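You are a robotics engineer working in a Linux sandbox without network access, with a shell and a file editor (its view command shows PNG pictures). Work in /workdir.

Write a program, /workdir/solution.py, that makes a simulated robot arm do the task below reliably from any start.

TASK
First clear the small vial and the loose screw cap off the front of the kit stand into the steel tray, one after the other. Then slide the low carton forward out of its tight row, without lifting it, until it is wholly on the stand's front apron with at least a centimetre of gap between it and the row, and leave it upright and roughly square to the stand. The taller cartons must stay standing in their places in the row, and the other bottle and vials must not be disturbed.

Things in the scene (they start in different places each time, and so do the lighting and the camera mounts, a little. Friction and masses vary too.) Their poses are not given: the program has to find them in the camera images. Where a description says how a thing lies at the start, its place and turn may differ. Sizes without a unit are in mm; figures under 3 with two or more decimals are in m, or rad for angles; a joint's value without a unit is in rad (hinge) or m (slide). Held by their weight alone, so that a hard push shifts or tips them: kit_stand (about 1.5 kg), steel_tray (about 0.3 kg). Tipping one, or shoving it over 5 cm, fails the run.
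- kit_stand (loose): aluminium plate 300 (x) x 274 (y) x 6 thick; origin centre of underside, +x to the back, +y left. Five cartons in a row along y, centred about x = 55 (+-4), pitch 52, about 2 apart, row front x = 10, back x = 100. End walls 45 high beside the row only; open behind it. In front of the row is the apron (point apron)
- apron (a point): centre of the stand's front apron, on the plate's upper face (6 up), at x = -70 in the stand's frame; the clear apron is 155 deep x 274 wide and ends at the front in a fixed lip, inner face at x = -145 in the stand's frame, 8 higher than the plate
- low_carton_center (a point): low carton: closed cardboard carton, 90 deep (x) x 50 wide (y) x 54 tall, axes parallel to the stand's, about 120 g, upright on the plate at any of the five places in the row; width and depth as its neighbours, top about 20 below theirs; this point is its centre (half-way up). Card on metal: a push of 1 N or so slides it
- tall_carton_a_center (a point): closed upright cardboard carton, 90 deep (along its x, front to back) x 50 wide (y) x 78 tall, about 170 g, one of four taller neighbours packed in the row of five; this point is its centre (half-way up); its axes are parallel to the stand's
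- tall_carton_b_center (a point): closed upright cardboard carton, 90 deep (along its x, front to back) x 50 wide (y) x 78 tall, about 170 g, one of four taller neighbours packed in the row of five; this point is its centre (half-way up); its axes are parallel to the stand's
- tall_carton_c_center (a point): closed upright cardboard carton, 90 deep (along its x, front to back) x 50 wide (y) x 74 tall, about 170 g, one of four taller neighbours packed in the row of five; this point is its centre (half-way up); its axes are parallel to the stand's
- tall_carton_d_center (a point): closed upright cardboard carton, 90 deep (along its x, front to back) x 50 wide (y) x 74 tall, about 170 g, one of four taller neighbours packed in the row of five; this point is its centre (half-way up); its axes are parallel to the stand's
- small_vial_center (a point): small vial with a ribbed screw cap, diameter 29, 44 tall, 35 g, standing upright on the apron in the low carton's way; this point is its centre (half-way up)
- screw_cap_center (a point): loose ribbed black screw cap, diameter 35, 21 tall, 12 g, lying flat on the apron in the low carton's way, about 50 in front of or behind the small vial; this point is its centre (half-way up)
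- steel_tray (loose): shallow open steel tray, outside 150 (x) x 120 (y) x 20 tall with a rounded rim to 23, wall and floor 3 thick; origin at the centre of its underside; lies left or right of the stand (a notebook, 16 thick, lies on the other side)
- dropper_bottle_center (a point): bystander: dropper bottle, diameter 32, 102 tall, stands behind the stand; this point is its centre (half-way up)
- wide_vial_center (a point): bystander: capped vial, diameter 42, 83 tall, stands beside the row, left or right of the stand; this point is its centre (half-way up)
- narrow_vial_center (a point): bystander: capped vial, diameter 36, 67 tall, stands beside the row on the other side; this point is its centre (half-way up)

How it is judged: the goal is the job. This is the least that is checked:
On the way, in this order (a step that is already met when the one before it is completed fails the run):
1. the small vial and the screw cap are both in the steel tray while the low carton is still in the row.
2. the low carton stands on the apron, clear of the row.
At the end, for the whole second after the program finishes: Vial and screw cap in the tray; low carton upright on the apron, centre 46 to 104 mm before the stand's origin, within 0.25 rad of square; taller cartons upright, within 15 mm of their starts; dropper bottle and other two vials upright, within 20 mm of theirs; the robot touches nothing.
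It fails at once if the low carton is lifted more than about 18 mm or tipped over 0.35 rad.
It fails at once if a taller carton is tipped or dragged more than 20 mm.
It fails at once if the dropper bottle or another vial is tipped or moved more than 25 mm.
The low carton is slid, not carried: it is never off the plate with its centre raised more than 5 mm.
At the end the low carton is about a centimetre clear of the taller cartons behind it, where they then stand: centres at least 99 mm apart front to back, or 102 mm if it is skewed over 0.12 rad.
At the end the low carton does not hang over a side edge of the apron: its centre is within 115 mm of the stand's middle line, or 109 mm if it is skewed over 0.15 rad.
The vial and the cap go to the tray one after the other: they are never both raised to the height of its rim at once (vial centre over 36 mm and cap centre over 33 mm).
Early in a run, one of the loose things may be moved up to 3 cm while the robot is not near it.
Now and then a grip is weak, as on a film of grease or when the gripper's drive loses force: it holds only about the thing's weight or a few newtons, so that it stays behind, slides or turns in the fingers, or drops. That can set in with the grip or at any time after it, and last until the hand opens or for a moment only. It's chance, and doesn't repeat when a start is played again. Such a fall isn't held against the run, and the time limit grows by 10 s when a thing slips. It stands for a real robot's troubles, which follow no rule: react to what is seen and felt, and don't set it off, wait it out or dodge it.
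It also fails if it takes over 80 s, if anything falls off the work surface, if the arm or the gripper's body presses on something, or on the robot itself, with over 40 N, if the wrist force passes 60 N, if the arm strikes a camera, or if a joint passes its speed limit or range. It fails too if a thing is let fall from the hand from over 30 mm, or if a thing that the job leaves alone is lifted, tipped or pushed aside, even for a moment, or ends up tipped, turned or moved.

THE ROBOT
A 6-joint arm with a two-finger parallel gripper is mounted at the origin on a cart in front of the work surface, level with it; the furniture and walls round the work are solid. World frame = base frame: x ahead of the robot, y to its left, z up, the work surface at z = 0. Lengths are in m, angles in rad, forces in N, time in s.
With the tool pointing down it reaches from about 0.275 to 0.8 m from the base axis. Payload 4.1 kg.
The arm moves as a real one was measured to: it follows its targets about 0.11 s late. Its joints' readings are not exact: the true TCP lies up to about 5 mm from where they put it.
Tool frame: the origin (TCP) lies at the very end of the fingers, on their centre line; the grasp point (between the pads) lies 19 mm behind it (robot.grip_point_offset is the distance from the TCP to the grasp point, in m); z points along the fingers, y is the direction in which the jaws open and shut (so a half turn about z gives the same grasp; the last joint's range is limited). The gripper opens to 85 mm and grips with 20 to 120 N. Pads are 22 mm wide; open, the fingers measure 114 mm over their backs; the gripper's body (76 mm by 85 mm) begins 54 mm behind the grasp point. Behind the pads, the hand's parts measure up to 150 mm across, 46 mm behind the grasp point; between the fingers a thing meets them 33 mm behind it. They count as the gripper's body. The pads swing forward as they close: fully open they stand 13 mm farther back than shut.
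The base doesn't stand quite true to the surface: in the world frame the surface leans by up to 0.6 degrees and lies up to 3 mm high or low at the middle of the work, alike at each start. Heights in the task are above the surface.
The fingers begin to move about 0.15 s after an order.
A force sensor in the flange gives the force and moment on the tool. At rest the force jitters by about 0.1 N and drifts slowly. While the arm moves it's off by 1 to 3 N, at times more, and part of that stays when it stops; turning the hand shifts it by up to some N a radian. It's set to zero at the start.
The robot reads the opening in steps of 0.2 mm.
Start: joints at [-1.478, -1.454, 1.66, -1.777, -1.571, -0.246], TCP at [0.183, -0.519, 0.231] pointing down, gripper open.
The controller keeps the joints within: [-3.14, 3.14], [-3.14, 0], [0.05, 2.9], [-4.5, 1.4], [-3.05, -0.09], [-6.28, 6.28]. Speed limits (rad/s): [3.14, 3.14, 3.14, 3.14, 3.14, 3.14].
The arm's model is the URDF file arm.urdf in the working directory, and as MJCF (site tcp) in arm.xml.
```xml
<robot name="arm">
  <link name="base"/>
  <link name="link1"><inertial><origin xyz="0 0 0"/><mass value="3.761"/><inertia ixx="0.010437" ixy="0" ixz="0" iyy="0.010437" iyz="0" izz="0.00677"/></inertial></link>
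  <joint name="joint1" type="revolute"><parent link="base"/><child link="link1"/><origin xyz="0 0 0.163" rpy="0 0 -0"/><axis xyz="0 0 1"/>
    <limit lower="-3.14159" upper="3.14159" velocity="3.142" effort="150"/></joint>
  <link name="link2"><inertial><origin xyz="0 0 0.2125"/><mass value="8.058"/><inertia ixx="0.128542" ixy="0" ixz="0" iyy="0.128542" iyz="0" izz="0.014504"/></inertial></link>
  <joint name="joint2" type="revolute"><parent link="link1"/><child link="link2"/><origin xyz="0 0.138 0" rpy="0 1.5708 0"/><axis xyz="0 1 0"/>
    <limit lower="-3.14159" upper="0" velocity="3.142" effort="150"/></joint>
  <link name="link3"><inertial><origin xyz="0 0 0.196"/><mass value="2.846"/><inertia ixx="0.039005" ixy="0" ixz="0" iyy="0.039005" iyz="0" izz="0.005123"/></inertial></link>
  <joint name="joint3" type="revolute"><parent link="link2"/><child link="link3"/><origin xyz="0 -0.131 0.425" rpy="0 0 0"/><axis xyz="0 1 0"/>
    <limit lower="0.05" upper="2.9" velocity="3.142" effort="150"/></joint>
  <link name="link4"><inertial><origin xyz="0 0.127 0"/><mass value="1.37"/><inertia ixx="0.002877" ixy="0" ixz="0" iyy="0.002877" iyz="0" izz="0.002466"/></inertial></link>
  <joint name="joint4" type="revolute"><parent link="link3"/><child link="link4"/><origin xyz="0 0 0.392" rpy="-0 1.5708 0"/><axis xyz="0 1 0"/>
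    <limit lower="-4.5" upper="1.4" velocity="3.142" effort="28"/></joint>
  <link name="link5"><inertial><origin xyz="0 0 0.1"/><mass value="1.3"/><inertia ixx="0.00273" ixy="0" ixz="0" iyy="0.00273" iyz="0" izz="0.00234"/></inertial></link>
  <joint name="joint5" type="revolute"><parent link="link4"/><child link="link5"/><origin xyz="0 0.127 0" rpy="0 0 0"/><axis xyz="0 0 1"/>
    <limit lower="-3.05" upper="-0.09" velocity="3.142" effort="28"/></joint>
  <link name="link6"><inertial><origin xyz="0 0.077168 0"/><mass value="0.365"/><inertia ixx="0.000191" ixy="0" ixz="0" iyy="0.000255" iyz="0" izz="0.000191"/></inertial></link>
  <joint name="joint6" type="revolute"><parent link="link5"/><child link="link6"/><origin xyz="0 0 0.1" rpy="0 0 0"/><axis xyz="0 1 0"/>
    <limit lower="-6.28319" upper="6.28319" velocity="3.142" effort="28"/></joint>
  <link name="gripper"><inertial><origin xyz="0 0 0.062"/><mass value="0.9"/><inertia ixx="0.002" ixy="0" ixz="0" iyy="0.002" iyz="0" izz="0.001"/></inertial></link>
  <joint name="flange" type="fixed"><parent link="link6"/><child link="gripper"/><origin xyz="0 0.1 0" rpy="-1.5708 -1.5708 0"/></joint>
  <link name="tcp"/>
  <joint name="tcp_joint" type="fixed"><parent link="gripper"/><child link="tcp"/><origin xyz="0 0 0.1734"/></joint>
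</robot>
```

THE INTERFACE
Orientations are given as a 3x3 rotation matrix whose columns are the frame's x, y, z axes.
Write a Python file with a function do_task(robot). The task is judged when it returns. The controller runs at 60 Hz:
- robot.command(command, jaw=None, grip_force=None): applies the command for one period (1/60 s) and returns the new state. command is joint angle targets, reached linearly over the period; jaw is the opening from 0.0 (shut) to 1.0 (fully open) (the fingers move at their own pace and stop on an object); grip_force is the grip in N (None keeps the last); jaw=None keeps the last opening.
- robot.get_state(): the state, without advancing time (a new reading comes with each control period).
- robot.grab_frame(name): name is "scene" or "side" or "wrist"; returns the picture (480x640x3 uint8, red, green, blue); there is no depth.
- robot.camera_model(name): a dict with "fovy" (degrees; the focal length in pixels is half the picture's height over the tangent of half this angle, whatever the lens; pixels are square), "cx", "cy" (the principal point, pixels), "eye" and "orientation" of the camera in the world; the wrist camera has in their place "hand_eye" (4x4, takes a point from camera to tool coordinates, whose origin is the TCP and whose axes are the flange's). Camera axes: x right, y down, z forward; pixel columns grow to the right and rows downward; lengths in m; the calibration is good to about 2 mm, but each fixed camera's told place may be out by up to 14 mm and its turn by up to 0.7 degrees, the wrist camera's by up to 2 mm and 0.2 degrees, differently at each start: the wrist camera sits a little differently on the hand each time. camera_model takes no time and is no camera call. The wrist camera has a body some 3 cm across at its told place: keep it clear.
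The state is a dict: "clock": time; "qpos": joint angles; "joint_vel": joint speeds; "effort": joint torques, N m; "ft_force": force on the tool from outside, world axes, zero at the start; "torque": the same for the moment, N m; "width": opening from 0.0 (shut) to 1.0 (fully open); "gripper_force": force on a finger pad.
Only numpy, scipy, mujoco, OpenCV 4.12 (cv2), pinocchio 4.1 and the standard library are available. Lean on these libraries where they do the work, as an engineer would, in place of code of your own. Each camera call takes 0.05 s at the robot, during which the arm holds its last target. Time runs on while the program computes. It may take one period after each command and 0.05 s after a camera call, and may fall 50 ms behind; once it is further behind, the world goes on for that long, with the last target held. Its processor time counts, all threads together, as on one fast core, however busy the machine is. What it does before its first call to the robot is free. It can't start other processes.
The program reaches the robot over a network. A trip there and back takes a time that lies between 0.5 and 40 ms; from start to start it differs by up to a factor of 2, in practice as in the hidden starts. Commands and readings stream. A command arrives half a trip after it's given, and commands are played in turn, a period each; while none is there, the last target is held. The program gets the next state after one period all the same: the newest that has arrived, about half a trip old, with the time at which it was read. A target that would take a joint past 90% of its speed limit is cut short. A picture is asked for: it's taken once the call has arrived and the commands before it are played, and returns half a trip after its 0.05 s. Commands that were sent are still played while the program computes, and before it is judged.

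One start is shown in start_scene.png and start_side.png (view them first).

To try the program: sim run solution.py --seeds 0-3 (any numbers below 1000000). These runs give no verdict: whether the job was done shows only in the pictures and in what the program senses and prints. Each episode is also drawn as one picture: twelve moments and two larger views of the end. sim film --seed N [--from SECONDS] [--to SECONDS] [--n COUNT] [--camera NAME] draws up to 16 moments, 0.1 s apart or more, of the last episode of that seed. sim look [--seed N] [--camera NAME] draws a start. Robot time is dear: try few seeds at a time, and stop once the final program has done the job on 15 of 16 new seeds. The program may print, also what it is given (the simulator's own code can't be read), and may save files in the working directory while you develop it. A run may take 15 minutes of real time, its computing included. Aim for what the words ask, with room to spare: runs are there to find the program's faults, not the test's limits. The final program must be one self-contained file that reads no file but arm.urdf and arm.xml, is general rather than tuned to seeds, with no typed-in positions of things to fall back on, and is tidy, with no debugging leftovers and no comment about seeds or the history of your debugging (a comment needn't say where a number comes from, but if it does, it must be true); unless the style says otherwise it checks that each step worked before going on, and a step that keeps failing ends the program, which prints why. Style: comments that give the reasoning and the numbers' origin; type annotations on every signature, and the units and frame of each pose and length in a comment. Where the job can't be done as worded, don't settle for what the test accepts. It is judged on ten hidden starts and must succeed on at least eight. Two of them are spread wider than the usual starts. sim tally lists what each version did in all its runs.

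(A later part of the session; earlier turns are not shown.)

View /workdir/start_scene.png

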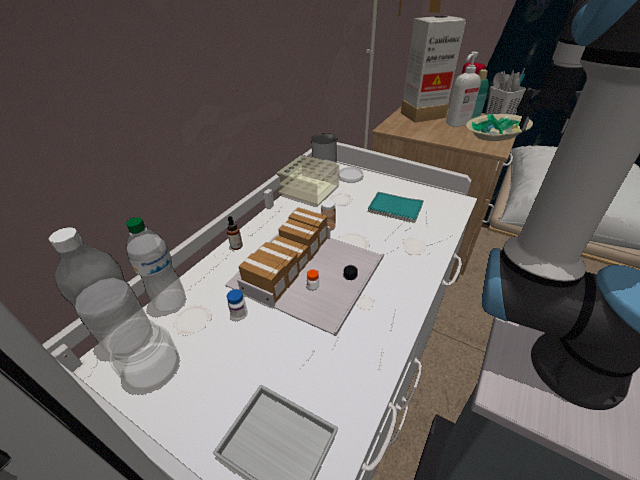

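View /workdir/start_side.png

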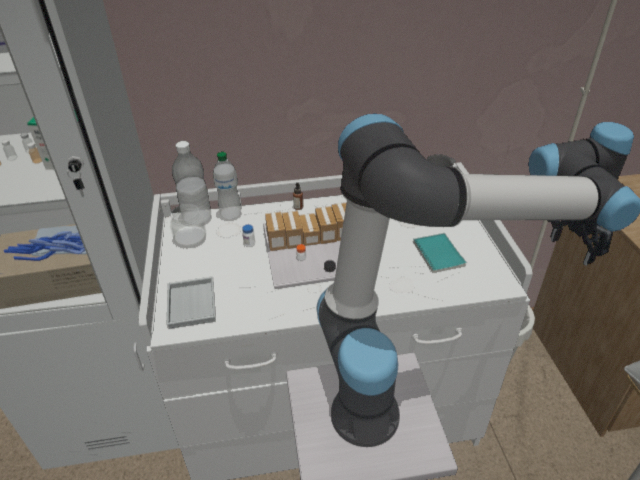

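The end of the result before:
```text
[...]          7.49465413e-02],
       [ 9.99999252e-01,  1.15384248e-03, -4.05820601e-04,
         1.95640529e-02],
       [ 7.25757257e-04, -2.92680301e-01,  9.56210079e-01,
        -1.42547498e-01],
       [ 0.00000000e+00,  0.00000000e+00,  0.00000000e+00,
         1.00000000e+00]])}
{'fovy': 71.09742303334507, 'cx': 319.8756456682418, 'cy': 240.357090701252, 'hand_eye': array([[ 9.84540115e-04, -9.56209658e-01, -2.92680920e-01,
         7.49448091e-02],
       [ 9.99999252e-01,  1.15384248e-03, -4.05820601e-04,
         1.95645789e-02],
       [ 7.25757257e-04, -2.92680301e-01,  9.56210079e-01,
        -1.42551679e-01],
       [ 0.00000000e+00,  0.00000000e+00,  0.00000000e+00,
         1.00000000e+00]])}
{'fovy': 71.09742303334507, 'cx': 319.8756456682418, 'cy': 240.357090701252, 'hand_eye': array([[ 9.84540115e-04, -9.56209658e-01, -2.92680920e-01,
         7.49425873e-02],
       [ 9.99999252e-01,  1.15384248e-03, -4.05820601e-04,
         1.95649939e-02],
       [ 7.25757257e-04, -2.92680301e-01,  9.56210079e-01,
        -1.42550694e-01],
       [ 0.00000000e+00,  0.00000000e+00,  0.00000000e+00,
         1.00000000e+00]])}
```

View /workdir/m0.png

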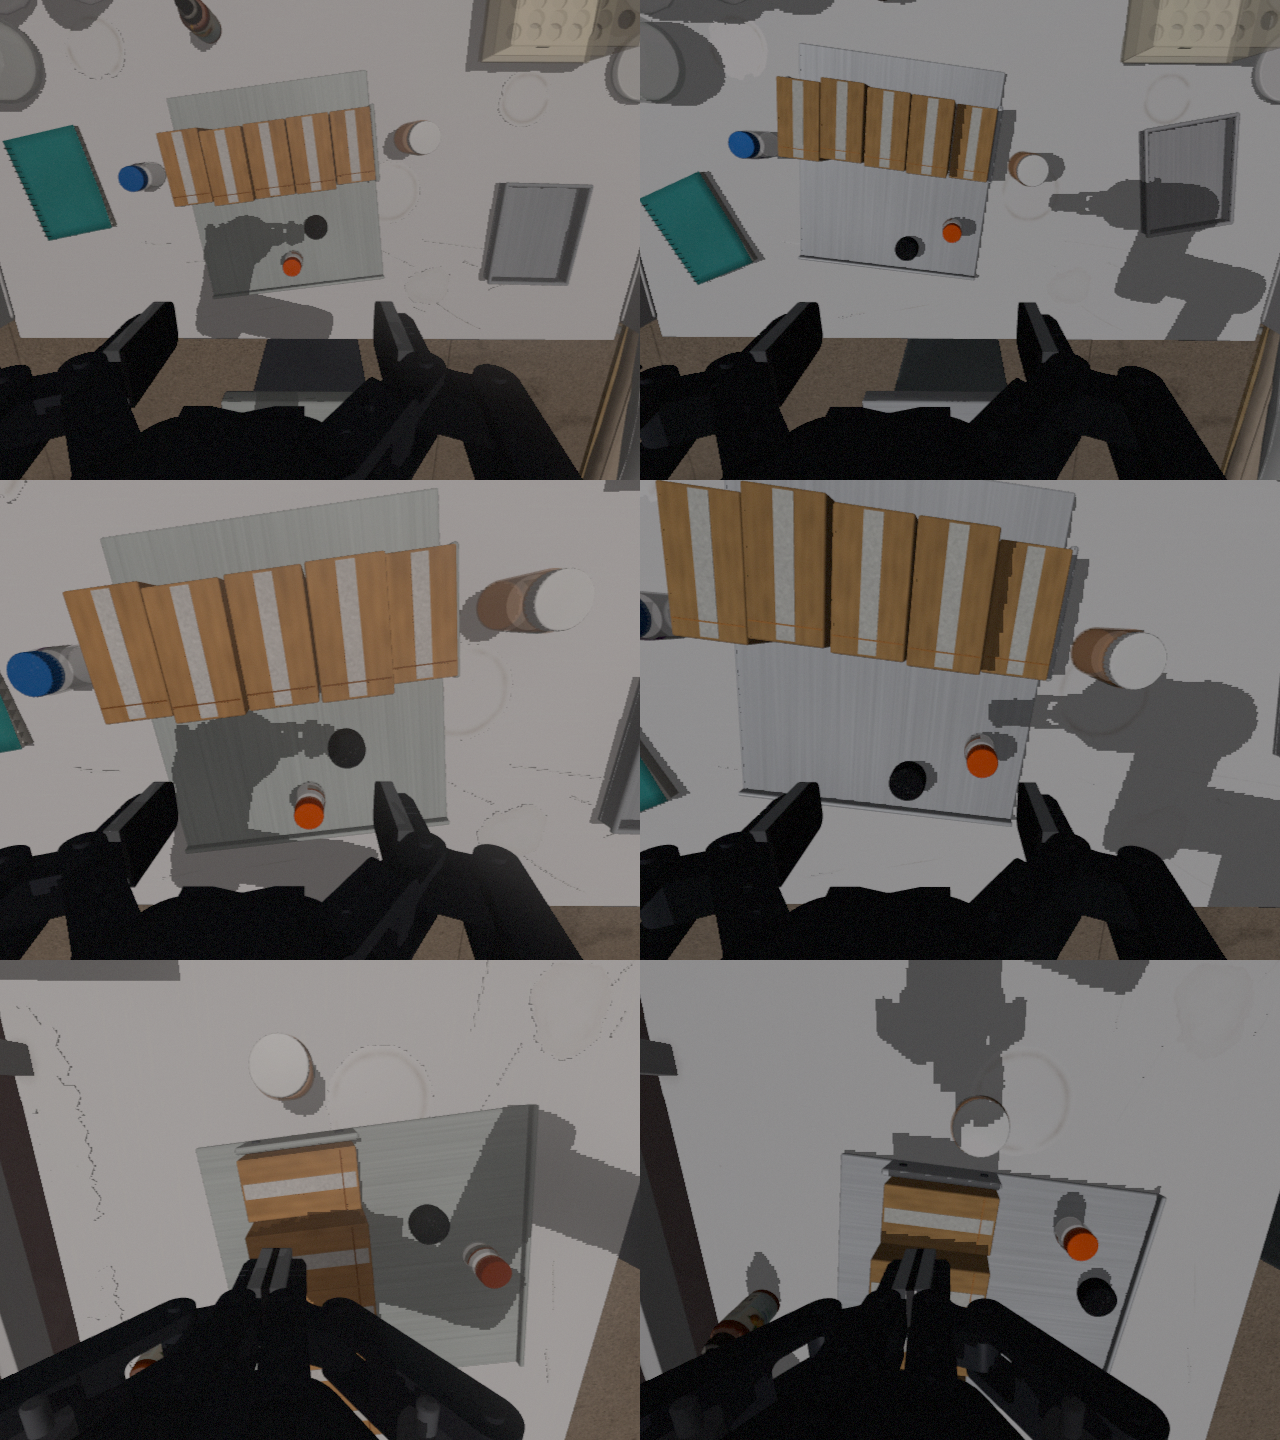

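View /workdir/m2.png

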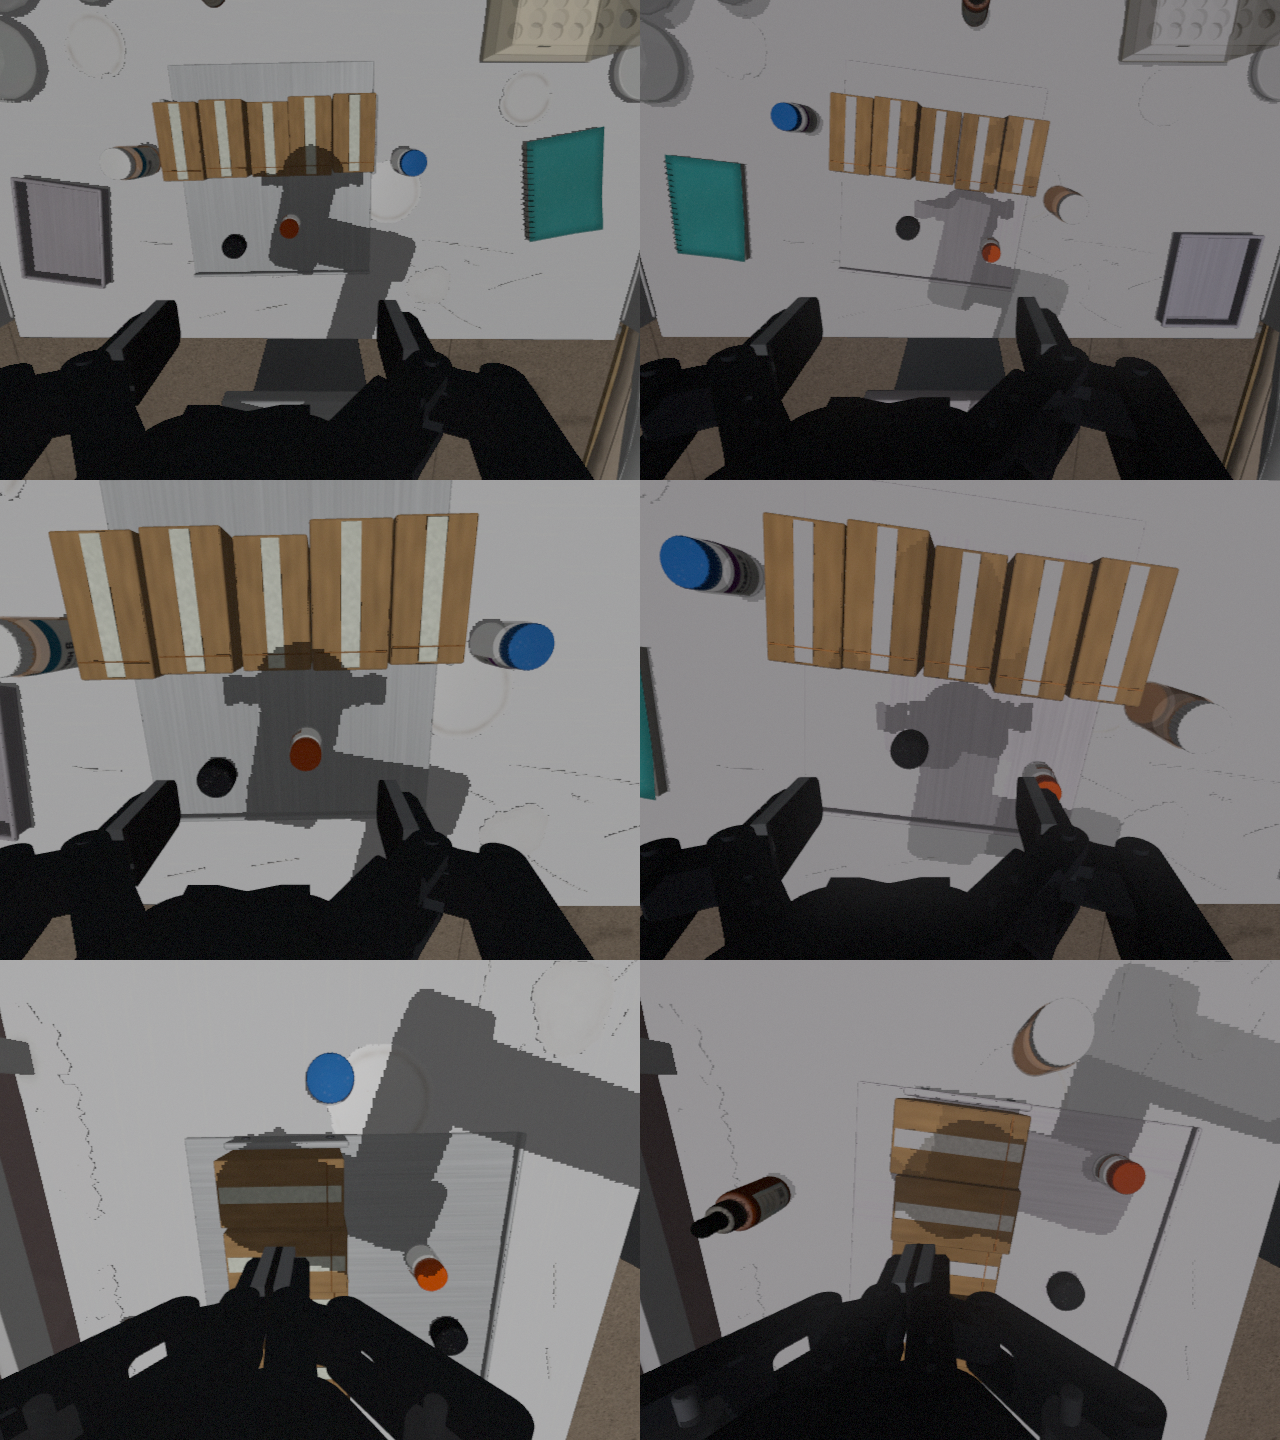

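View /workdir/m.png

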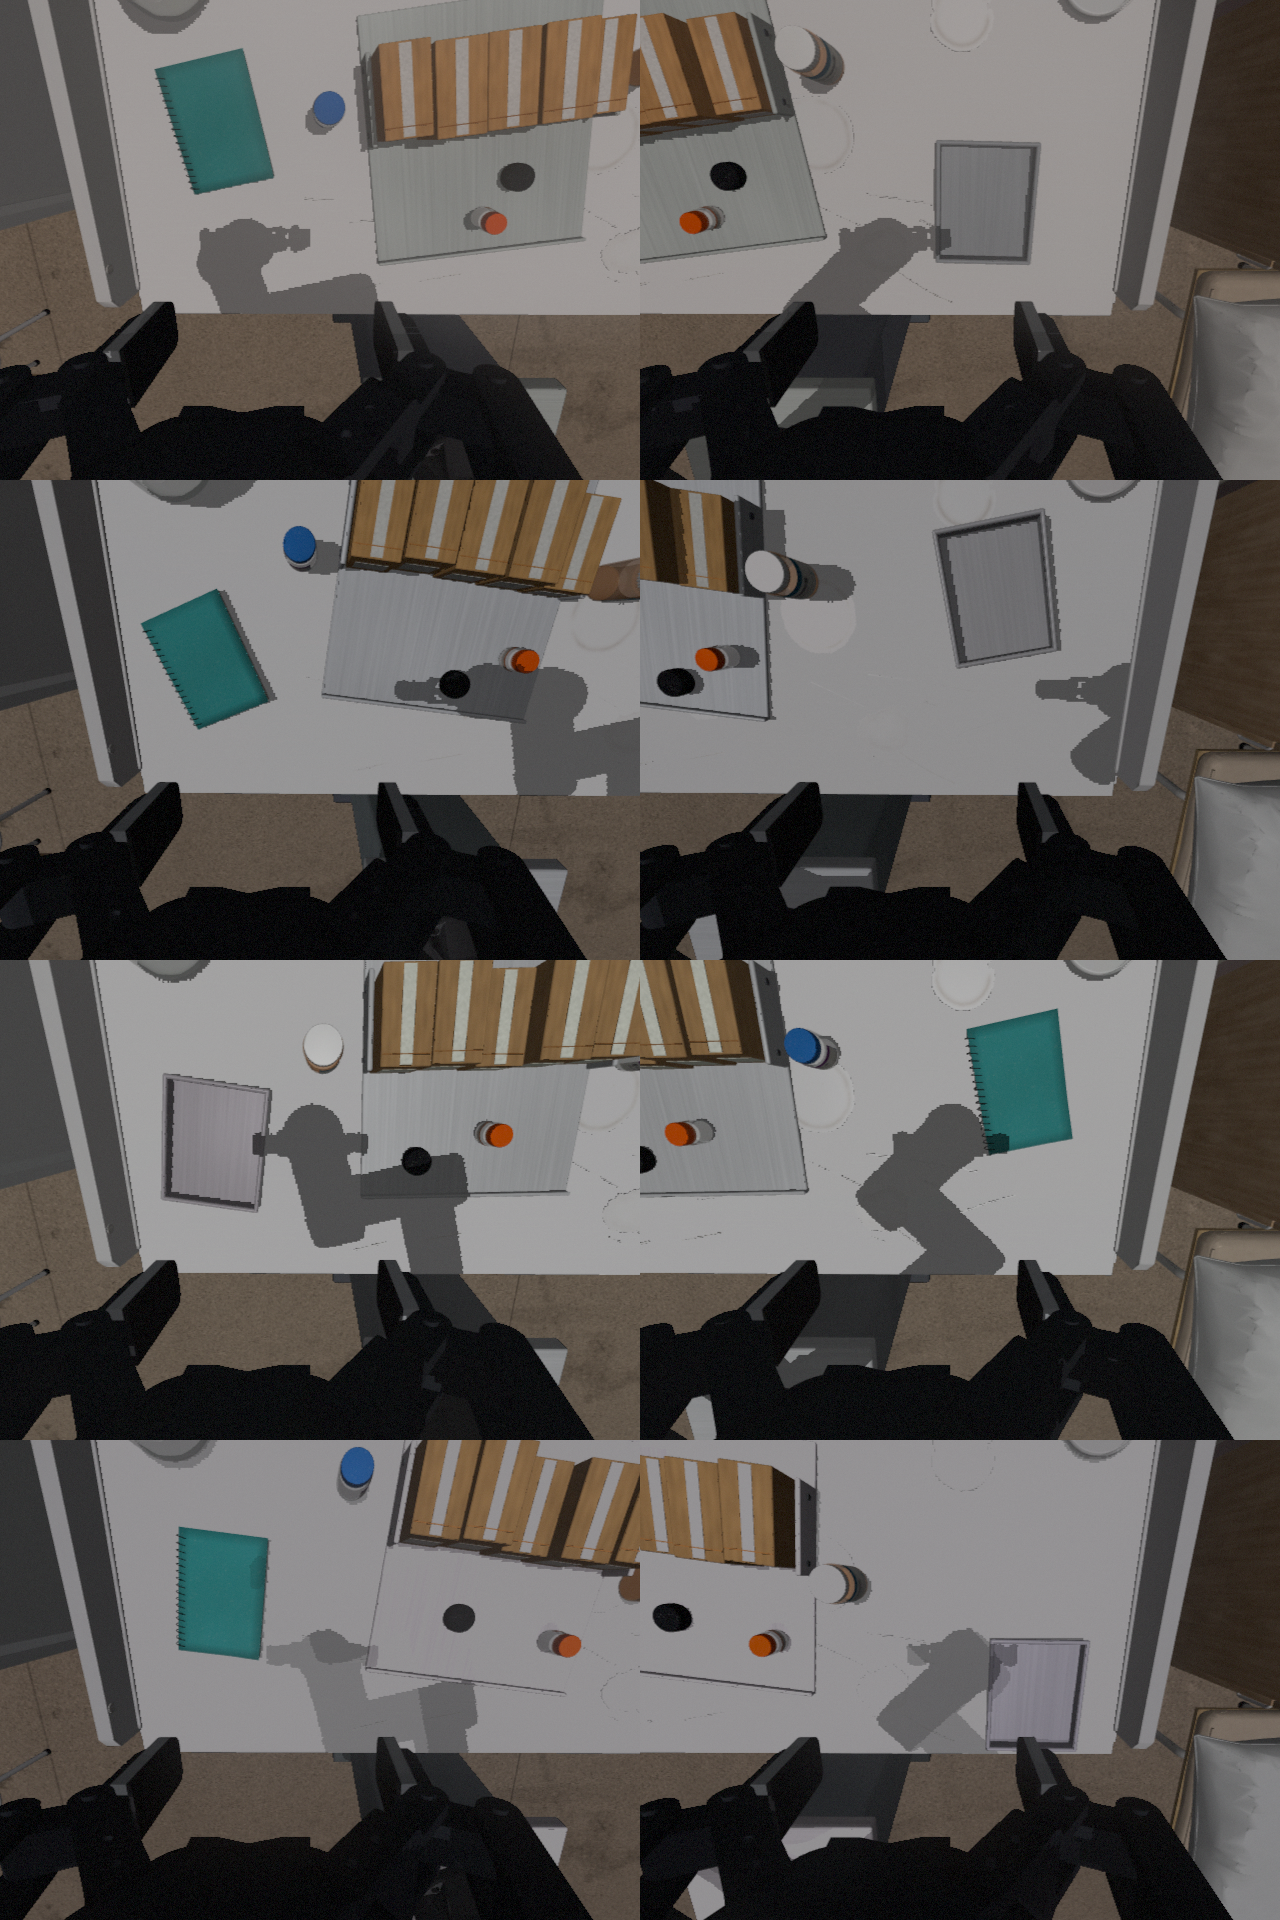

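```bash
cd /workdir; python3 -c "
import cv2,numpy as np,pickle
D=[pickle.load(open(f'data/s{i}.pk','rb')) for i in (1,2,3,4)]
z=lambda im,x,y,r=40:cv2.resize(np.clip(im[y-r:y+r,x-r:x+r]*1.5,0,255).astype('u1'),(320,320),interpolation=0)
a=[z(D[0]['v'][3][1],310,325),z(D[0]['v'][2][1],490,222),z(D[3]['v'][4][1],480,215),z(D[0]['v'][2][1],517,177)]
b=[z(D[0]['v'][3][1],400,190),z(D[1]['v'][3][1],360,80),z(D[3]['v'][3][1],320,170),z(D[3]['v'][0][1],380,215)]
def ch(im):
  f=cv2.GaussianBlur(im.astype('f4'),(0,0),.7);return (f[...,0]-f[...,2])/(f[...,0]+f[...,2]+10)
c=[np.hstack([np.repeat(np.clip(ch(D[i]['v'][j][1])*400+60,0,255).astype('u1')[:320,:,None],3,2) for i,j in p]) for p in (((0,3),(1,3)),((2,4),(3,1)))]
cv2.imwrite('m.png',np.vstack([np.hstack(a),np.hstack(b)]+c)[...,::-1])
for i,j,x,y in [(0,2,517,177),(0,2,496,223),(0,3,346,268),(0,3,200,300),(0,3,130,170),(2,3,305,274),(0,4,493,311),(3,2,566,205),(3,2,458,178),(1,2,550,215),(0,3,490,125),(2,4,280,215)]: print(i,j,D[i]['v'][j][1][y-2:y+3,x-2:x+3].reshape(-1,3).mean(0),D[i]['v'][j][1][y-2:y+3,x-2:x+3].reshape(-1,3).std(0).round(1))
"
```

View /workdir/m.png

```text
0 2 [51.36 49.36 48.64] [1.7 2.1 1.7]
0 2 [155.48  73.96  48.  ] [1.  1.8 2.3]
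0 3 [37.44 36.72 35.44] [2.9 2.5 2.1]
0 3 [73.4  73.4  71.64] [1.4 1.  1.2]
0 3 [136.44  99.24  63.4 ] [2.  1.8 1.8]
2 3 [76.92 26.84  4.36] [1.4 2.9 3.8]
0 4 [93.4  45.04 30.92] [1.1 1.7 2.7]
3 2 [148.4   71.48  34.88] [1.  1.8 2.7]
3 2 [41.12 40.28 42.12] [2.7 2.5 2.8]
1 2 [82.32 82.2  82.76] [1.5 1.4 1.5]
0 3 [94.36 72.92 59.24] [1.2 1.5 1.8]
2 4 [63.4  47.68 31.36] [1.6 1.8 2.6]
```

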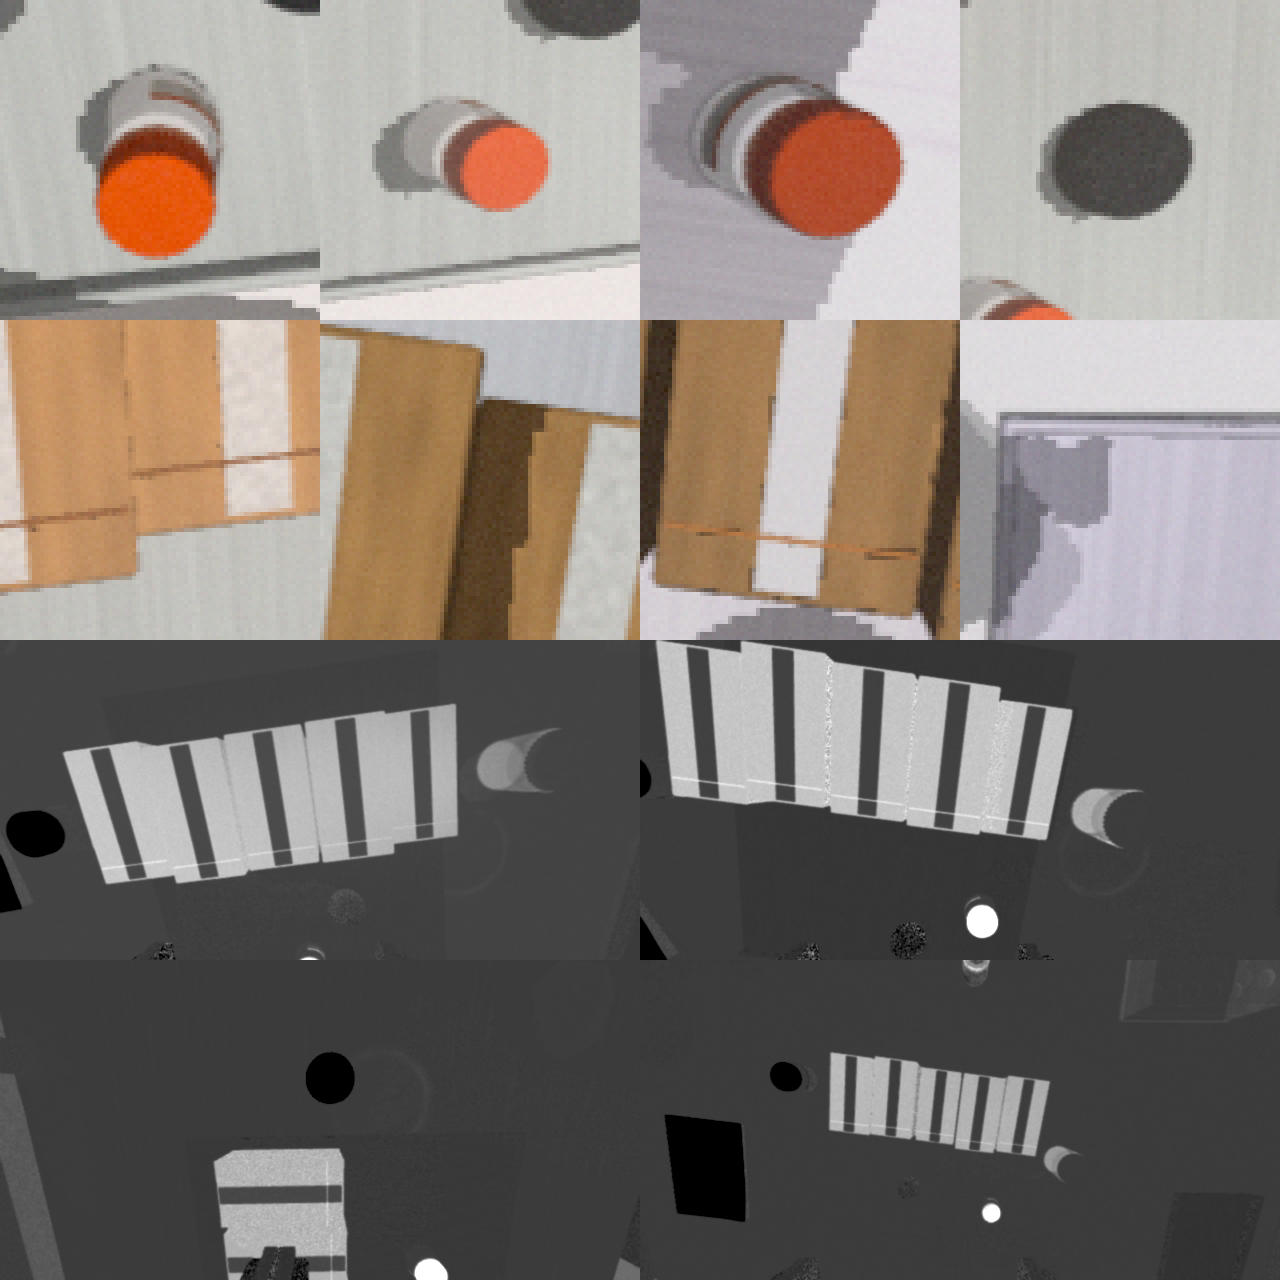

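```bash
cd /workdir; cat > dev/a_head.py <<'E'
"""Clear the vial and the cap into the tray, then slide the low carton out of its row.

Everything is measured with the wrist camera, shortly before it is touched and from close by:
most of the arm's own position error is then common to the picture and the move, and cancels.
The carton cannot be gripped in the row (2 mm gaps at its sides, and 90 mm deep against an
85 mm opening), so the shut fingers push it from behind, through the slot that it leaves.

Units are m, rad, N and s. Frames:
  world  the robot's base as the joint readings place it: x ahead, y left, z up
  stand  centre of the plate: x to the back, y left
  tool   origin at the fingertips (TCP), z along the fingers, y along the jaws' travel
A "yaw" is the angle about world z from world x to a frame's x axis.
"""
from __future__ import annotations

from dataclasses import dataclass
from typing import Any, Callable, Optional

import cv2
import mujoco
import numpy as np
from scipy.ndimage import map_coordinates
from scipy.optimize import least_squares
from scipy.spatial.transform import Rotation

Array = np.ndarray
cv2.setNumThreads(1)  # processor time counts for all threads together

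# Sizes from the task description, m.
PLATE_THICKNESS = 0.006
PLATE_HALF = np.array([0.150, 0.137])  # stand x, y
LIP_X, LIP_HEIGHT = -0.145, 0.008  # stand x of its inner face; height above the plate
ROW_X, PITCH = 0.055, 0.052  # stand x of the cartons' centres; their spacing in stand y
CARTON_HALF = np.array([0.045, 0.025])  # its own x, y
CARTON_HEIGHTS = np.array([0.054, 0.074, 0.074, 0.078, 0.078])  # ascending
TRAY_HALF = np.array([0.075, 0.060])  # its own x, y
TRAY_RIM, TRAY_FLOOR = 0.023, 0.003  # heights above the work surface
FULL_OPENING = 0.085

# Measured in wrist pictures.
TAPE_HALF_WIDTH = 0.007  # m, the pale tape along the middle of each carton's top
CLEAR_ROWS = 285  # picture rows above this one are free of the fingers


class StepFailed(Exception):
    """A step cannot be completed; the message says why."""


@dataclass(frozen=True)
class Item:
    """One of the two round things that go into the tray."""

    name: str
    diameter: float  # m
    height: float  # m
    mark_height: float  # m, length along its axis of the coloured part, which is at its top
    tip_height: float  # m, TCP above its underside when it is gripped upright


# The vial is gripped over its upper 28 mm, across its centre of mass. The cap is gripped as low
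# as the height error (about 3 mm) allows.
VIAL = Item("small vial", 0.029, 0.044, 0.012, 0.014)
CAP = Item("screw cap", 0.035, 0.021, 0.021, 0.004)


@dataclass
class Frame:
    """A level frame in the world."""

    xy: Array  # m, world
    yaw: float  # rad
    z: float  # m, world height of the face that was measured

    def to_world(self, local: Any) -> Array:
        """World xy (m) of points (..., 2) given in this frame (m)."""
        return self.xy + np.asarray(local) @ turn(self.yaw).T

    def to_local(self, world: Any) -> Array:
        """This frame's xy (m) of points (..., 2) given in the world (m)."""
        return (np.asarray(world) - self.xy) @ turn(self.yaw)


@dataclass
class Row:
    """The stand with its row of cartons."""

    stand: Frame  # z is the plate's upper face
    cartons: list[Frame]  # centres of the top faces, from right to left
    low: int  # index of the low carton

    @property
    def table_z(self) -> float:
        """World height (m) of the work surface beside the stand."""
        return self.stand.z - PLATE_THICKNESS

    def support_z(self, xy: Array) -> float:
        """World height (m) of what a thing at world xy (m) rests on: plate or work surface."""
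        on_plate = np.all(np.abs(self.stand.to_local(xy)) < PLATE_HALF)
        return self.stand.z if on_plate else self.table_z


@dataclass
class Sighting:
    """An item as seen from above."""

    xy: Array  # m, world: its centre
    lying_yaw: Optional[float] = None  # rad, direction of its axis if it is on its side


def turn(yaw: float) -> Array:
    """The 2x2 matrix that turns by yaw (rad)."""
    return np.array([[np.cos(yaw), -np.sin(yaw)], [np.sin(yaw), np.cos(yaw)]])


def nearest_half_turn(yaw: float, to: float = 0.0) -> float:
    """Of yaw + k pi (rad), the one nearest to `to` (rad)."""
    return to + (yaw - to + np.pi / 2) % np.pi - np.pi / 2


E
cat > dev/b_vision.py <<'E'
# ---------------------------------------------------------------------------------- vision


class View:
    """A wrist picture with the pose it was taken from."""

    def __init__(self, picture: Array, tool_pose: Array, model: dict[str, Any]) -> None:
        """tool_pose is 4x4, tool to world (m); model is the wrist camera's."""
        focal = picture.shape[0] / 2 / np.tan(np.radians(model["fovy"]) / 2)
        lens = np.array([[focal, 0, model["cx"]], [0, focal, model["cy"]], [0, 0, 1]])
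        camera_pose = tool_pose @ model["hand_eye"]
        self.eye = camera_pose[:3, 3]  # m, world
        self.projection = lens @ np.linalg.inv(camera_pose)[:3]
        self.rgb = cv2.GaussianBlur(picture[:CLEAR_ROWS].astype(np.float32), (0, 0), 0.7)
        red, _, blue = cv2.split(self.rgb)
        # A ratio of colours is the same in light and shadow. Measured: cardboard 0.25 to 0.4;
        # tape, plate and work surface near 0. The constant damps the noise in dark parts.
        self.brown = (red - blue) / (red + blue + 10)

    def project(self, xy: Array, z: float) -> Array:
        """Pixels (..., 2: column, row) of world points xy (..., 2) at world height z (m)."""
        p = self.projection
        scaled = xy @ p[:, :2].T + z * p[:, 2] + p[:, 3]
        return scaled[..., :2] / scaled[..., 2:]

    def sample(self, channel: Array, xy: Array, z: float) -> Array:
        """A channel's values at world points xy (..., 2), height z (m); NaN out of view."""
        pixels = self.project(xy, z)
        return map_coordinates(channel, [pixels[..., 1], pixels[..., 0]], order=1, cval=np.nan)

    def plan(self, channel: Array, frame: Frame, half: tuple[float, float], step: float) -> Array:
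        """Resample a channel as a map of the frame's plane; NaN out of view.

        Rows run along the frame's x and columns along its y, from -half to +half (m), in
        cells of `step` (m).
        """
        to_world = np.zeros((4, 3))
        to_world[:2, :2] = step * turn(frame.yaw)[:, ::-1]
        to_world[:, 2] = [*frame.to_world(-np.array(half)), frame.z, 1]
        size = (round(2 * half[1] / step) + 1, round(2 * half[0] / step) + 1)
        return cv2.warpPerspective(channel, self.projection @ to_world, size,
                                   flags=cv2.INTER_LINEAR | cv2.WARP_INVERSE_MAP,
                                   borderValue=(np.nan,) * 4)

    def onto_height(self, xy: Array, from_z: float, to_z: float) -> Array:
        """Follow the line of sight through world (xy, from_z) to world height to_z (m)."""
        return self.eye[:2] + (xy - self.eye[:2]) * (self.eye[2] - to_z) / (self.eye[2] - from_z)


def cell_to_world(cell: Any, frame: Frame, half: tuple[float, float], step: float) -> Array:
    """World xy (m) of a (row, column) in a map made by View.plan with the same arguments."""
    return frame.to_world(np.asarray(cell) * step - half)


def match_carton_tops(view: View, around: Frame, half: tuple[float, float],
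                      count: int) -> list[Frame]:
    """The `count` best matches of a taped carton top, or none if any is poor.

    The search covers +-half (m) and +-0.6 rad about `around`, at its height.
    """
    step = 0.002
    x, y = np.abs(np.mgrid[-26:27, -9:10] * step)  # the middle of a top, and past both ends
    template = ((x <= CARTON_HALF[0]) & (y > TAPE_HALF_WIDTH)).astype(np.float32)
    centre_cell = np.array(template.shape) // 2
    best_scores, best_tops = [0.0], []
    for yaw in around.yaw + np.linspace(-0.6, 0.6, 17):
        frame = Frame(around.xy, yaw, around.z)
        brown = np.clip(np.nan_to_num(view.plan(view.brown, frame, half, step)), 0, 0.25)
        match = cv2.matchTemplate(brown, template - template.mean(), cv2.TM_CCORR)
        match /= 0.25 * template.size * template.var()  # 1 for a perfect top
        scores, tops = [], []
        for _ in range(count):
            _, score, _, (column, row) = cv2.minMaxLoc(match)
            scores.append(score)
            tops.append(Frame(cell_to_world(centre_cell + (row, column), frame, half, step),
                              yaw, around.z))
            # No other carton can be within 80 mm along or 36 mm across of this one.
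            match[max(row - 40, 0):row + 41, max(column - 18, 0):column + 19] = 0
        if sum(scores) > sum(best_scores):
            best_scores, best_tops = scores, tops
    return best_tops if min(best_scores) > 0.45 else []


def fit_carton_top(view: View, top: Frame, fit_height: bool) -> Optional[Frame]:
    """Refine a carton's top from its tape's edges and its two ends; None if they do not fit.

    The camera must be over the carton, so that the ends are outlines. With fit_height, the
    known length gives the distance from the camera, hence the height.
    """
    along = np.linspace(-0.032, 0.032, 12)  # m, carton x: clear of the ends
    across = np.r_[np.linspace(-0.017, -0.011, 4), np.linspace(0.011, 0.017, 4)]  # beside the tape
    points, inward = [], []  # carton frame; `inward` points to the cardboard side of each edge
    for sign in (-1, 1):
        points += [(x, sign * TAPE_HALF_WIDTH) for x in along]
        inward += [(0, sign)] * len(along)
        points += [(sign * CARTON_HALF[0], y) for y in across]
        inward += [(-sign, 0)] * len(across)
    points, inward = np.array(points), np.array(inward)

    for reach in (0.012, 0.005, 0.003):  # m, how far from the estimate an edge is looked for
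        offsets = np.linspace(-reach, reach, 49)
        profile = view.sample(view.brown, top.to_world(
            points[:, None] + offsets[:, None] * inward[:, None]), top.z)
        rise = np.clip(np.nan_to_num(np.diff(profile, axis=1)), 0, None)
        middles = (offsets[1:] + offsets[:-1]) / 2
        near_peak = np.abs(middles - middles[rise.argmax(axis=1), None]) < 0.002
        rise *= near_peak
        found = rise.sum(axis=1) > 0.08  # a third of the step from tape to cardboard
        if found.mean() < 0.7:
            return None
        shift = (rise * middles).sum(axis=1)[found] / rise.sum(axis=1)[found]
        edges, seen_z = top.to_world(points[found] + shift[:, None] * inward[found]), top.z

        def unpack(p: Array) -> Frame:
            """The top for parameters world x, y (m), yaw (rad) and, if fitted, height (m)."""
            return Frame(p[:2], p[2], p[3] if fit_height else seen_z)

        def misfit(p: Array) -> Array:
            """Distance (m) of each edge found from where the model has it."""
            frame = unpack(p)
            local = frame.to_local(view.onto_height(edges, seen_z, frame.z))
            return ((local - points[found]) * inward[found]).sum(axis=1)

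        start = [*top.xy, top.yaw, top.z][:4 if fit_height else 3]
        result = least_squares(misfit, start, loss="soft_l1", f_scale=0.0005,
                               x_scale=[1, 1, 25, 5][:len(start)], max_nfev=12)
        top = unpack(result.x)
    return top if np.quantile(np.abs(result.fun), 0.75) < 0.001 else None


def guess_row(view: View) -> Optional[Frame]:
    """Rough centre of the cartons' tops, from anywhere in a high view."""
    top_z = PLATE_THICKNESS + CARTON_HEIGHTS.mean()
    tops = match_carton_tops(view, Frame(view.eye[:2], 0.0, top_z), (0.22, 0.34), 5)
    return Frame(np.median([top.xy for top in tops], axis=0), tops[0].yaw, top_z) if tops else None


def measure_row(view: View, guess: Frame) -> Optional[Row]:
    """Measure the full row from a view over it; None unless it is as the task describes."""
    tops = [fit_carton_top(view, top, True)
            for top in match_carton_tops(view, guess, (0.11, 0.18), 5)]
    if not tops or any(top is None for top in tops):
        return None
    tops.sort(key=lambda top: guess.to_local(top.xy)[1])
    # The five heights are known but for their order, so they give the plate's height together.
    seen = np.array([top.z for top in tops])
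    heights = CARTON_HEIGHTS[seen.argsort().argsort()]
    plate_z = float(np.median(seen - heights))
    if np.abs(seen - heights - plate_z).max() > 0.008 or abs(plate_z - PLATE_THICKNESS) > 0.015:
        return None
    tops = [Frame(view.onto_height(top.xy, top.z, plate_z + height), top.yaw, plate_z + height)
            for top, height in zip(tops, heights)]
    yaw = float(np.mean([top.yaw for top in tops]))
    centre = np.mean([top.xy for top in tops], axis=0)
    stand = Frame(centre - turn(yaw) @ (ROW_X, 0), yaw, plate_z)
    slots = np.c_[np.full(5, ROW_X), PITCH * np.arange(-2, 3)]
    if np.any(np.abs(stand.to_local([top.xy for top in tops]) - slots) > (0.012, 0.005)):
        return None
    return Row(stand, tops, int(seen.argmin()))


def match_tray(view: View, around: Frame, half: tuple[float, float], yaws: Array,
               min_visible: float) -> tuple[float, Frame]:
    """Score (0 to 1) and pose of the best match of the tray's rim.

    The steel can be as bright as the work surface, so only the rim's straight edges are used.
    The search covers +-half (m) about `around`, at its height, and the given yaws (rad). At
    least the share min_visible of the rim must be in view.
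    """
    step = 0.0025
    length, width = np.round((TRAY_HALF - 0.002) / step).astype(int)  # cells to mid-rim
    log_grey = np.log(view.rgb.mean(axis=2) + 10)
    # Strong colour (notebook, cartons) inside a rectangle rules it out.
    red, green, blue = cv2.split(view.rgb)
    spread = cv2.max(cv2.max(red, green), blue) - cv2.min(cv2.min(red, green), blue)
    coloured = (spread > 0.25 * green + 8).astype(np.float32)
    layers = cv2.merge([log_grey, coloured])
    best = (0.0, around)
    for yaw in yaws:
        frame = Frame(around.xy, yaw, around.z)
        grey, colour = cv2.split(view.plan(layers, frame, half, step))
        slopes = [np.abs(cv2.Sobel(grey, cv2.CV_32F, *order)) / 8 for order in ((0, 1), (1, 0))]
        visible = np.isfinite(slopes[0] + slopes[1]).astype(np.float32)
        sides, shares = [], []
        for axis, (run, offset) in enumerate(((width, length), (length, width))):
            # Edges across this axis, saturating so that one hard shadow cannot outvote a rim.
            edge = np.nan_to_num(slopes[axis] - 2 * slopes[1 - axis]).clip(0)
            edge = edge / (edge + 0.015)
            line = (2 * run - 3, 1) if axis == 0 else (1, 2 * run - 3)
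            share = cv2.blur(visible, line, borderType=cv2.BORDER_CONSTANT)
            strength = cv2.blur(edge, line, borderType=cv2.BORDER_CONSTANT)
            strength = cv2.blur(strength, (1, 3) if axis == 0 else (3, 1))
            # The part of a side that is out of view counts as a weak edge.
            log_strength = np.log(strength + 0.25 * (1 - share) + 0.02)
            for sign in (-1, 1):
                sides.append(np.roll(log_strength, sign * offset, axis))
                shares.append(np.roll(share, sign * offset, axis))
        score = np.exp(sum(sides) / 4) * (sum(shares) / 4 >= min_visible)
        score *= cv2.blur(np.nan_to_num(colour), (2 * width, 2 * length)) < 0.2
        _, peak, _, (column, row) = cv2.minMaxLoc(score[length:-length, width:-width])
        if peak > best[0]:
            xy = cell_to_world((row + length, column + width), frame, half, step)
            best = (peak, Frame(xy, nearest_half_turn(yaw), around.z))
    return best


def disc(radius: int) -> Array:
    """A round kernel of the given radius in cells."""
    return cv2.getStructuringElement(cv2.MORPH_ELLIPSE, (2 * radius + 1,) * 2)


def item_masks(item: Item, rgb: Array) -> list[Array]:
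    """Masks of the item's colour in a map with 1 mm cells, the strictest first."""
    red, green, blue = cv2.split(rgb)
    if item is VIAL:
        # Measured (red - green) / (red + green): orange cap 0.33 to 0.5, cardboard under 0.2.
        orange = ((red - green) > 0.25 * (red + green + 10)) & (red > 30)
        return [cv2.morphologyEx(orange.astype(np.uint8), cv2.MORPH_OPEN, disc(3))]
    # Glare can make the black cap as light as a shadow elsewhere, so several levels are tried.
    # The opening removes the tray's dark walls and the stand's lip.
    value = cv2.max(cv2.max(red, green), blue)
    neutral = np.abs(red - blue) < 0.2 * value + 8
    return [cv2.morphologyEx(((value < level) & neutral).astype(np.uint8), cv2.MORPH_OPEN, disc(6))
            for level in (20, 30, 40, 50, 62, 76)]


def find_item(view: View, item: Item, near: Array, reach: float, support_z: float,
              allowed: Callable[[Array], bool]) -> Optional[Sighting]:
    """Find an item within `reach` (m) of world xy `near` (m), at a world xy that is allowed.

    support_z (m, world) is the height of what it rests on. Whether it is on its side can be
    told only in a view from straight above it.
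    """
    step, half = 0.001, (reach + 0.03,) * 2
    frame = Frame(near, 0.0, support_z + item.height - item.mark_height / 2)
    rgb = np.nan_to_num(view.plan(view.rgb, frame, half, step), nan=255.0)
    value = rgb.max(axis=2)
    best, best_contrast = None, 0.0
    for mask in item_masks(item, rgb):
        for outline in cv2.findContours(mask, cv2.RETR_EXTERNAL, cv2.CHAIN_APPROX_NONE)[0]:
            moments = cv2.moments(outline)
            if moments["m00"] < 120:  # mm^2: half of the smallest outline, the lying vial's cap
                continue
            cell = np.array([moments["m01"], moments["m10"]]) / moments["m00"]
            spread = np.array([[moments["mu02"], moments["mu11"]],
                               [moments["mu11"], moments["mu20"]]]) / moments["m00"]
            variances, axes = np.linalg.eigh(spread)
            short, long = 4 * np.sqrt(np.maximum(variances, 0)) * step  # m, as an ellipse
            xy = cell_to_world(cell, frame, half, step)
            if not (0.7 < long / item.diameter < 1.55 and short > 0.7 * item.mark_height
                    and moments["m00"] > 0.88 * cv2.contourArea(cv2.convexHull(outline))
                    and allowed(xy)):
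                continue
            # Of the cap's outlines at several levels, the true one has the sharpest border.
            contrast = moments["m00"] if item is VIAL else border_contrast(value, outline)
            if contrast > best_contrast:
                best_contrast = contrast
                lying = short < 0.72 * long
                best = Sighting(xy, float(np.arctan2(*axes[::-1, 0])) if lying else None)
    if best is not None and best.lying_yaw is not None:
        return centre_of_lying(view, item, best, frame.z, support_z + item.diameter / 2)
    return best


def border_contrast(value: Array, outline: Array) -> float:
    """How much lighter it is just outside an outline than just inside; 0 if under 1.3 times."""
    points = outline[:, 0, ::-1].astype(float)  # row, column
    outward = points - points.mean(axis=0)
    outward /= np.linalg.norm(outward, axis=1, keepdims=True)
    outside, inside = (map_coordinates(value, (points + cells * outward).T, order=1, mode="nearest")
                       for cells in (2.5, -1.5))
    ratio = float(np.exp(np.mean(np.log((outside + 10) / (inside + 10)))))
    return ratio if ratio > 1.3 else 0.0


def centre_of_lying(view: View, item: Item, mark: Sighting, seen_z: float,
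                    axis_z: float) -> Sighting:
    """Centre of a lying item whose coloured part was mapped at world height seen_z (m).

    axis_z (m, world) is the height of its axis. The vial's body is on the side of its cap where
    the picture changes more across the axis: a cylinder is shaded, its background is flat.
    """
    frame = Frame(view.onto_height(mark.xy, seen_z, axis_z), mark.lying_yaw, axis_z)
    grey = view.plan(view.rgb[..., 1].copy(), frame, (0.034, 0.018), 0.001)
    change = np.nan_to_num(np.abs(np.diff(grey, axis=1))).clip(0, 8).sum(axis=1)
    side = 1 if change[-24:].sum() > change[:24].sum() else -1
    return Sighting(frame.to_world((side * (item.height - item.mark_height) / 2, 0)), frame.yaw)


E
cat > dev/t1.py <<'E'
import pickle,time,sys
exec(open('dev/a_head.py').read()+open('dev/b_vision.py').read())
np.set_printoptions(precision=1,suppress=True,linewidth=200)
for s in (1,2,3,4):
    D=pickle.load(open(f'data/s{s}.pk','rb'));V=[View(im,T,D['cams']['wrist']) for T,im in D['v']]
    t=time.time();g=guess_row(V[1]);print('== seed',s,g,time.time()-t)
    for j in (1,3):
        t=time.time();r=measure_row(V[j],g);t=time.time()-t
        print(j,r and (r.stand.xy*1e3,round(r.stand.yaw,3),round(r.stand.z*1e3,1),r.low),round(t,3))
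        tops=[fit_carton_top(V[j],t,True) for t in match_carton_tops(V[j], g, (0.11, 0.18), 5)]
        print(np.array(sorted([[t.xy[1]*1e3,t.xy[0]*1e3,t.z*1e3,t.yaw*100] for t in tops if t])).T)
        if r: R=r
    for it in (VIAL,CAP):
        for j in range(5):
            t=time.time();o=find_item(V[j],it,R.stand.to_world((-.07,0)),.15,R.stand.z,lambda xy:np.all(abs(R.stand.to_local(xy)-(-.07,0))<(.08,.14)))
            print(it.name,j,o and (R.stand.to_local(o.xy)*1e3,o.lying_yaw),round(time.time()-t,3))
    for j in (0,1,2):
        t=time.time();sc,f=match_tray(V[j],Frame(V[j].eye[:2],0,.022),(.3,.3) if j!=1 else (.5,.5),np.arange(-1.57,1.57,.07),.8);print('tray',j,round(sc,2),f.xy*1e3,round(f.yaw,2),round(time.time()-t,2))
E
python3 dev/t1.py
```

```text
== seed 1 Frame(xy=array([0.6, 0. ]), yaw=np.float64(0.15000000000000002), z=np.float64(0.07760000000000002)) 0.0290987491607666
1 (array([525.3,  36.2]), 0.129, 5.9, 0) 0.039
[[-61.1  -8.9  43.1  94.6 147.9]
 [594.4 586.  579.  571.1 568.6]
 [ 59.5  83.6  79.9  86.2  80. ]
 [ 13.1  13.1  13.   12.4  13.1]]
3 (array([525.8,  35. ]), 0.13, 7.6, 0) 0.036
[[-62.4 -10.1  42.   93.8 146.9]
 [595.1 586.6 579.6 571.4 569.3]
 [ 61.1  85.6  81.6  86.4  81.6]
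 [ 13.3  13.2  13.   12.5  12.9]]
small vial 0 (array([-99.9,   2.8]), None) 0.014
small vial 1 (array([-101.6,   -0. ]), None) 0.009
small vial 2 (array([-101.9,   -4.5]), None) 0.01
small vial 3 None 0.009
small vial 4 None 0.011
screw cap 0 (array([-52.3, -38.2]), None) 0.018
screw cap 1 (array([-53.7, -40.5]), None) 0.016
screw cap 2 (array([-53.4, -43.2]), None) 0.014
screw cap 3 (array([-53.5, -42.2]), None) 0.015
screw cap 4 (array([-53. , -39.6]), None) 0.015
tray 0 0.84 [ 446.7 -324.7] -0.03 0.14
tray 1 0.83 [ 470.6 -328.2] -0.03 0.43
tray 2 0.53 [445.6 106. ] 0.11 0.15
== seed 2 Frame(xy=array([0.6, 0.1]), yaw=np.float64(-0.15000000000000002), z=np.float64(0.07760000000000002)) 0.02608513832092285
1 (array([558.4,  76.6]), -0.127, 3.7, 0) 0.036
[[-34.8  17.4  69.7 121.5 174.5]
 [597.3 605.5 613.7 623.3 625.1]
 [ 57.8  81.7  77.2  81.8  77.4]
 [-12.6 -12.7 -13.  -12.7 -12.6]]
3 (array([558.7,  75.7]), -0.128, 6.4, 0) 0.039
[[-35.7  16.5  68.7 120.2 173.7]
 [597.7 605.9 614.  623.4 625.5]
 [ 60.3  84.5  80.4  85.2  80. ]
 [-12.8 -12.9 -13.  -12.2 -12.9]]
small vial 0 (array([-69.6, -90.3]), None) 0.009
small vial 1 (array([-71.3, -93.3]), None) 0.009
small vial 2 (array([-70.8, -96.3]), None) 0.009
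small vial 3 (array([-60.4, -94.5]), 3.1149499881052725) 0.011
small vial 4 (array([ -79.4, -102.7]), -1.640227216056915) 0.01
screw cap 0 (array([-108.6,  -31.4]), -2.9345276963843143) 0.016
screw cap 1 (array([-112.1,  -28.9]), None) 0.015
screw cap 2 (array([-112.2,  -32.2]), None) 0.015
screw cap 3 (array([ -30. , -115.9]), 3.13461045019202) 0.017
screw cap 4 (array([ -67. , -114.9]), None) 0.016
tray 0 0.87 [ 547.8 -341.1] 0.18 0.13
tray 1 0.83 [ 552.4 -331.5] 0.18 0.36
tray 2 0.52 [482.4  12. ] -0.17 0.13
== seed 3 Frame(xy=array([0.6, 0. ]), yaw=np.float64(0.0), z=np.float64(0.07760000000000002)) 0.021017789840698242
1 (array([549.1,  44.2]), 0.021, 5.0, 2) 0.03
[[-60.2  -7.4  45.6  98.3 151. ]
 [609.6 606.1 602.4 602.9 599.5]
 [ 79.   83.5  57.1  78.6  83.3]
 [  2.8   2.2   1.6   2.2   1.6]]
3 (array([549.6,  42.9]), 0.019, 7.5, 2) 0.034
[[-61.8  -8.9  43.8  96.7 149.6]
 [610.1 606.7 602.7 603.3 600.1]
 [ 81.3  85.5  61.5  81.7  85.7]
 [  2.    2.    1.8   1.9   1.8]]
small vial 0 (array([-65.5, -13.8]), None) 0.009
small vial 1 (array([-67.5, -17.2]), None) 0.008
small vial 2 (array([-66.6, -20.1]), None) 0.009
small vial 3 (array([-65.1, -18.6]), None) 0.008
small vial 4 None 0.008
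screw cap 0 (array([-98.1,  52.3]), -1.8489683356507631) 0.014
screw cap 1 (array([-100.6,   70.1]), None) 0.014
screw cap 2 (array([-101.2,   66.6]), None) 0.014
screw cap 3 None 0.013
screw cap 4 None 0.013
tray 0 0.26 [482.2 -46.2] -0.17 0.11
tray 1 0.86 [473.2 350.6] -0.17 0.38
tray 2 0.74 [470.5 356.5] -0.17 0.16
== seed 4 Frame(xy=array([0.6, 0. ]), yaw=np.float64(-0.15000000000000002), z=np.float64(0.07760000000000002)) 0.0239408016204834
1 (array([540.2,  16.5]), -0.128, 2.2, 2) 0.034
[[-95.5 -42.6   9.4  61.6 114.5]
 [582.5 585.6 593.8 603.6 608.3]
 [ 80.3  76.6  54.9  80.2  75.6]
 [-12.9 -12.4 -13.1 -12.8 -12.9]]
3 (array([540.8,  15.2]), -0.129, 5.0, 2) 0.036
[[-96.7 -43.9   8.1  60.3 113. ]
 [583.1 586.4 594.4 604.2 608.9]
 [ 83.2  79.   58.5  83.   79.1]
 [-12.7 -12.8 -12.9 -12.9 -13. ]]
small vial 0 (array([-83.2, -87.3]), None) 0.01
small vial 1 (array([-84.3, -91. ]), None) 0.01
small vial 2 (array([-82.5, -95.5]), None) 0.009
small vial 3 None 0.009
small vial 4 (array([-86.3, -89.7]), None) 0.01
screw cap 0 (array([-67.9,  33.3]), -3.030991901823669) 0.015
screw cap 1 (array([-70. ,  35.5]), None) 0.016
screw cap 2 (array([-68.8,  32.6]), None) 0.016
screw cap 3 (array([-69.1,  34.5]), None) 0.015
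screw cap 4 None 0.015
tray 0 0.36 [ 392.4 -444.3] -1.5 0.13
tray 1 0.43 [463.  -48.5] -0.17 0.39
tray 2 0.34 [483.5  99.1] -0.03 0.14
```

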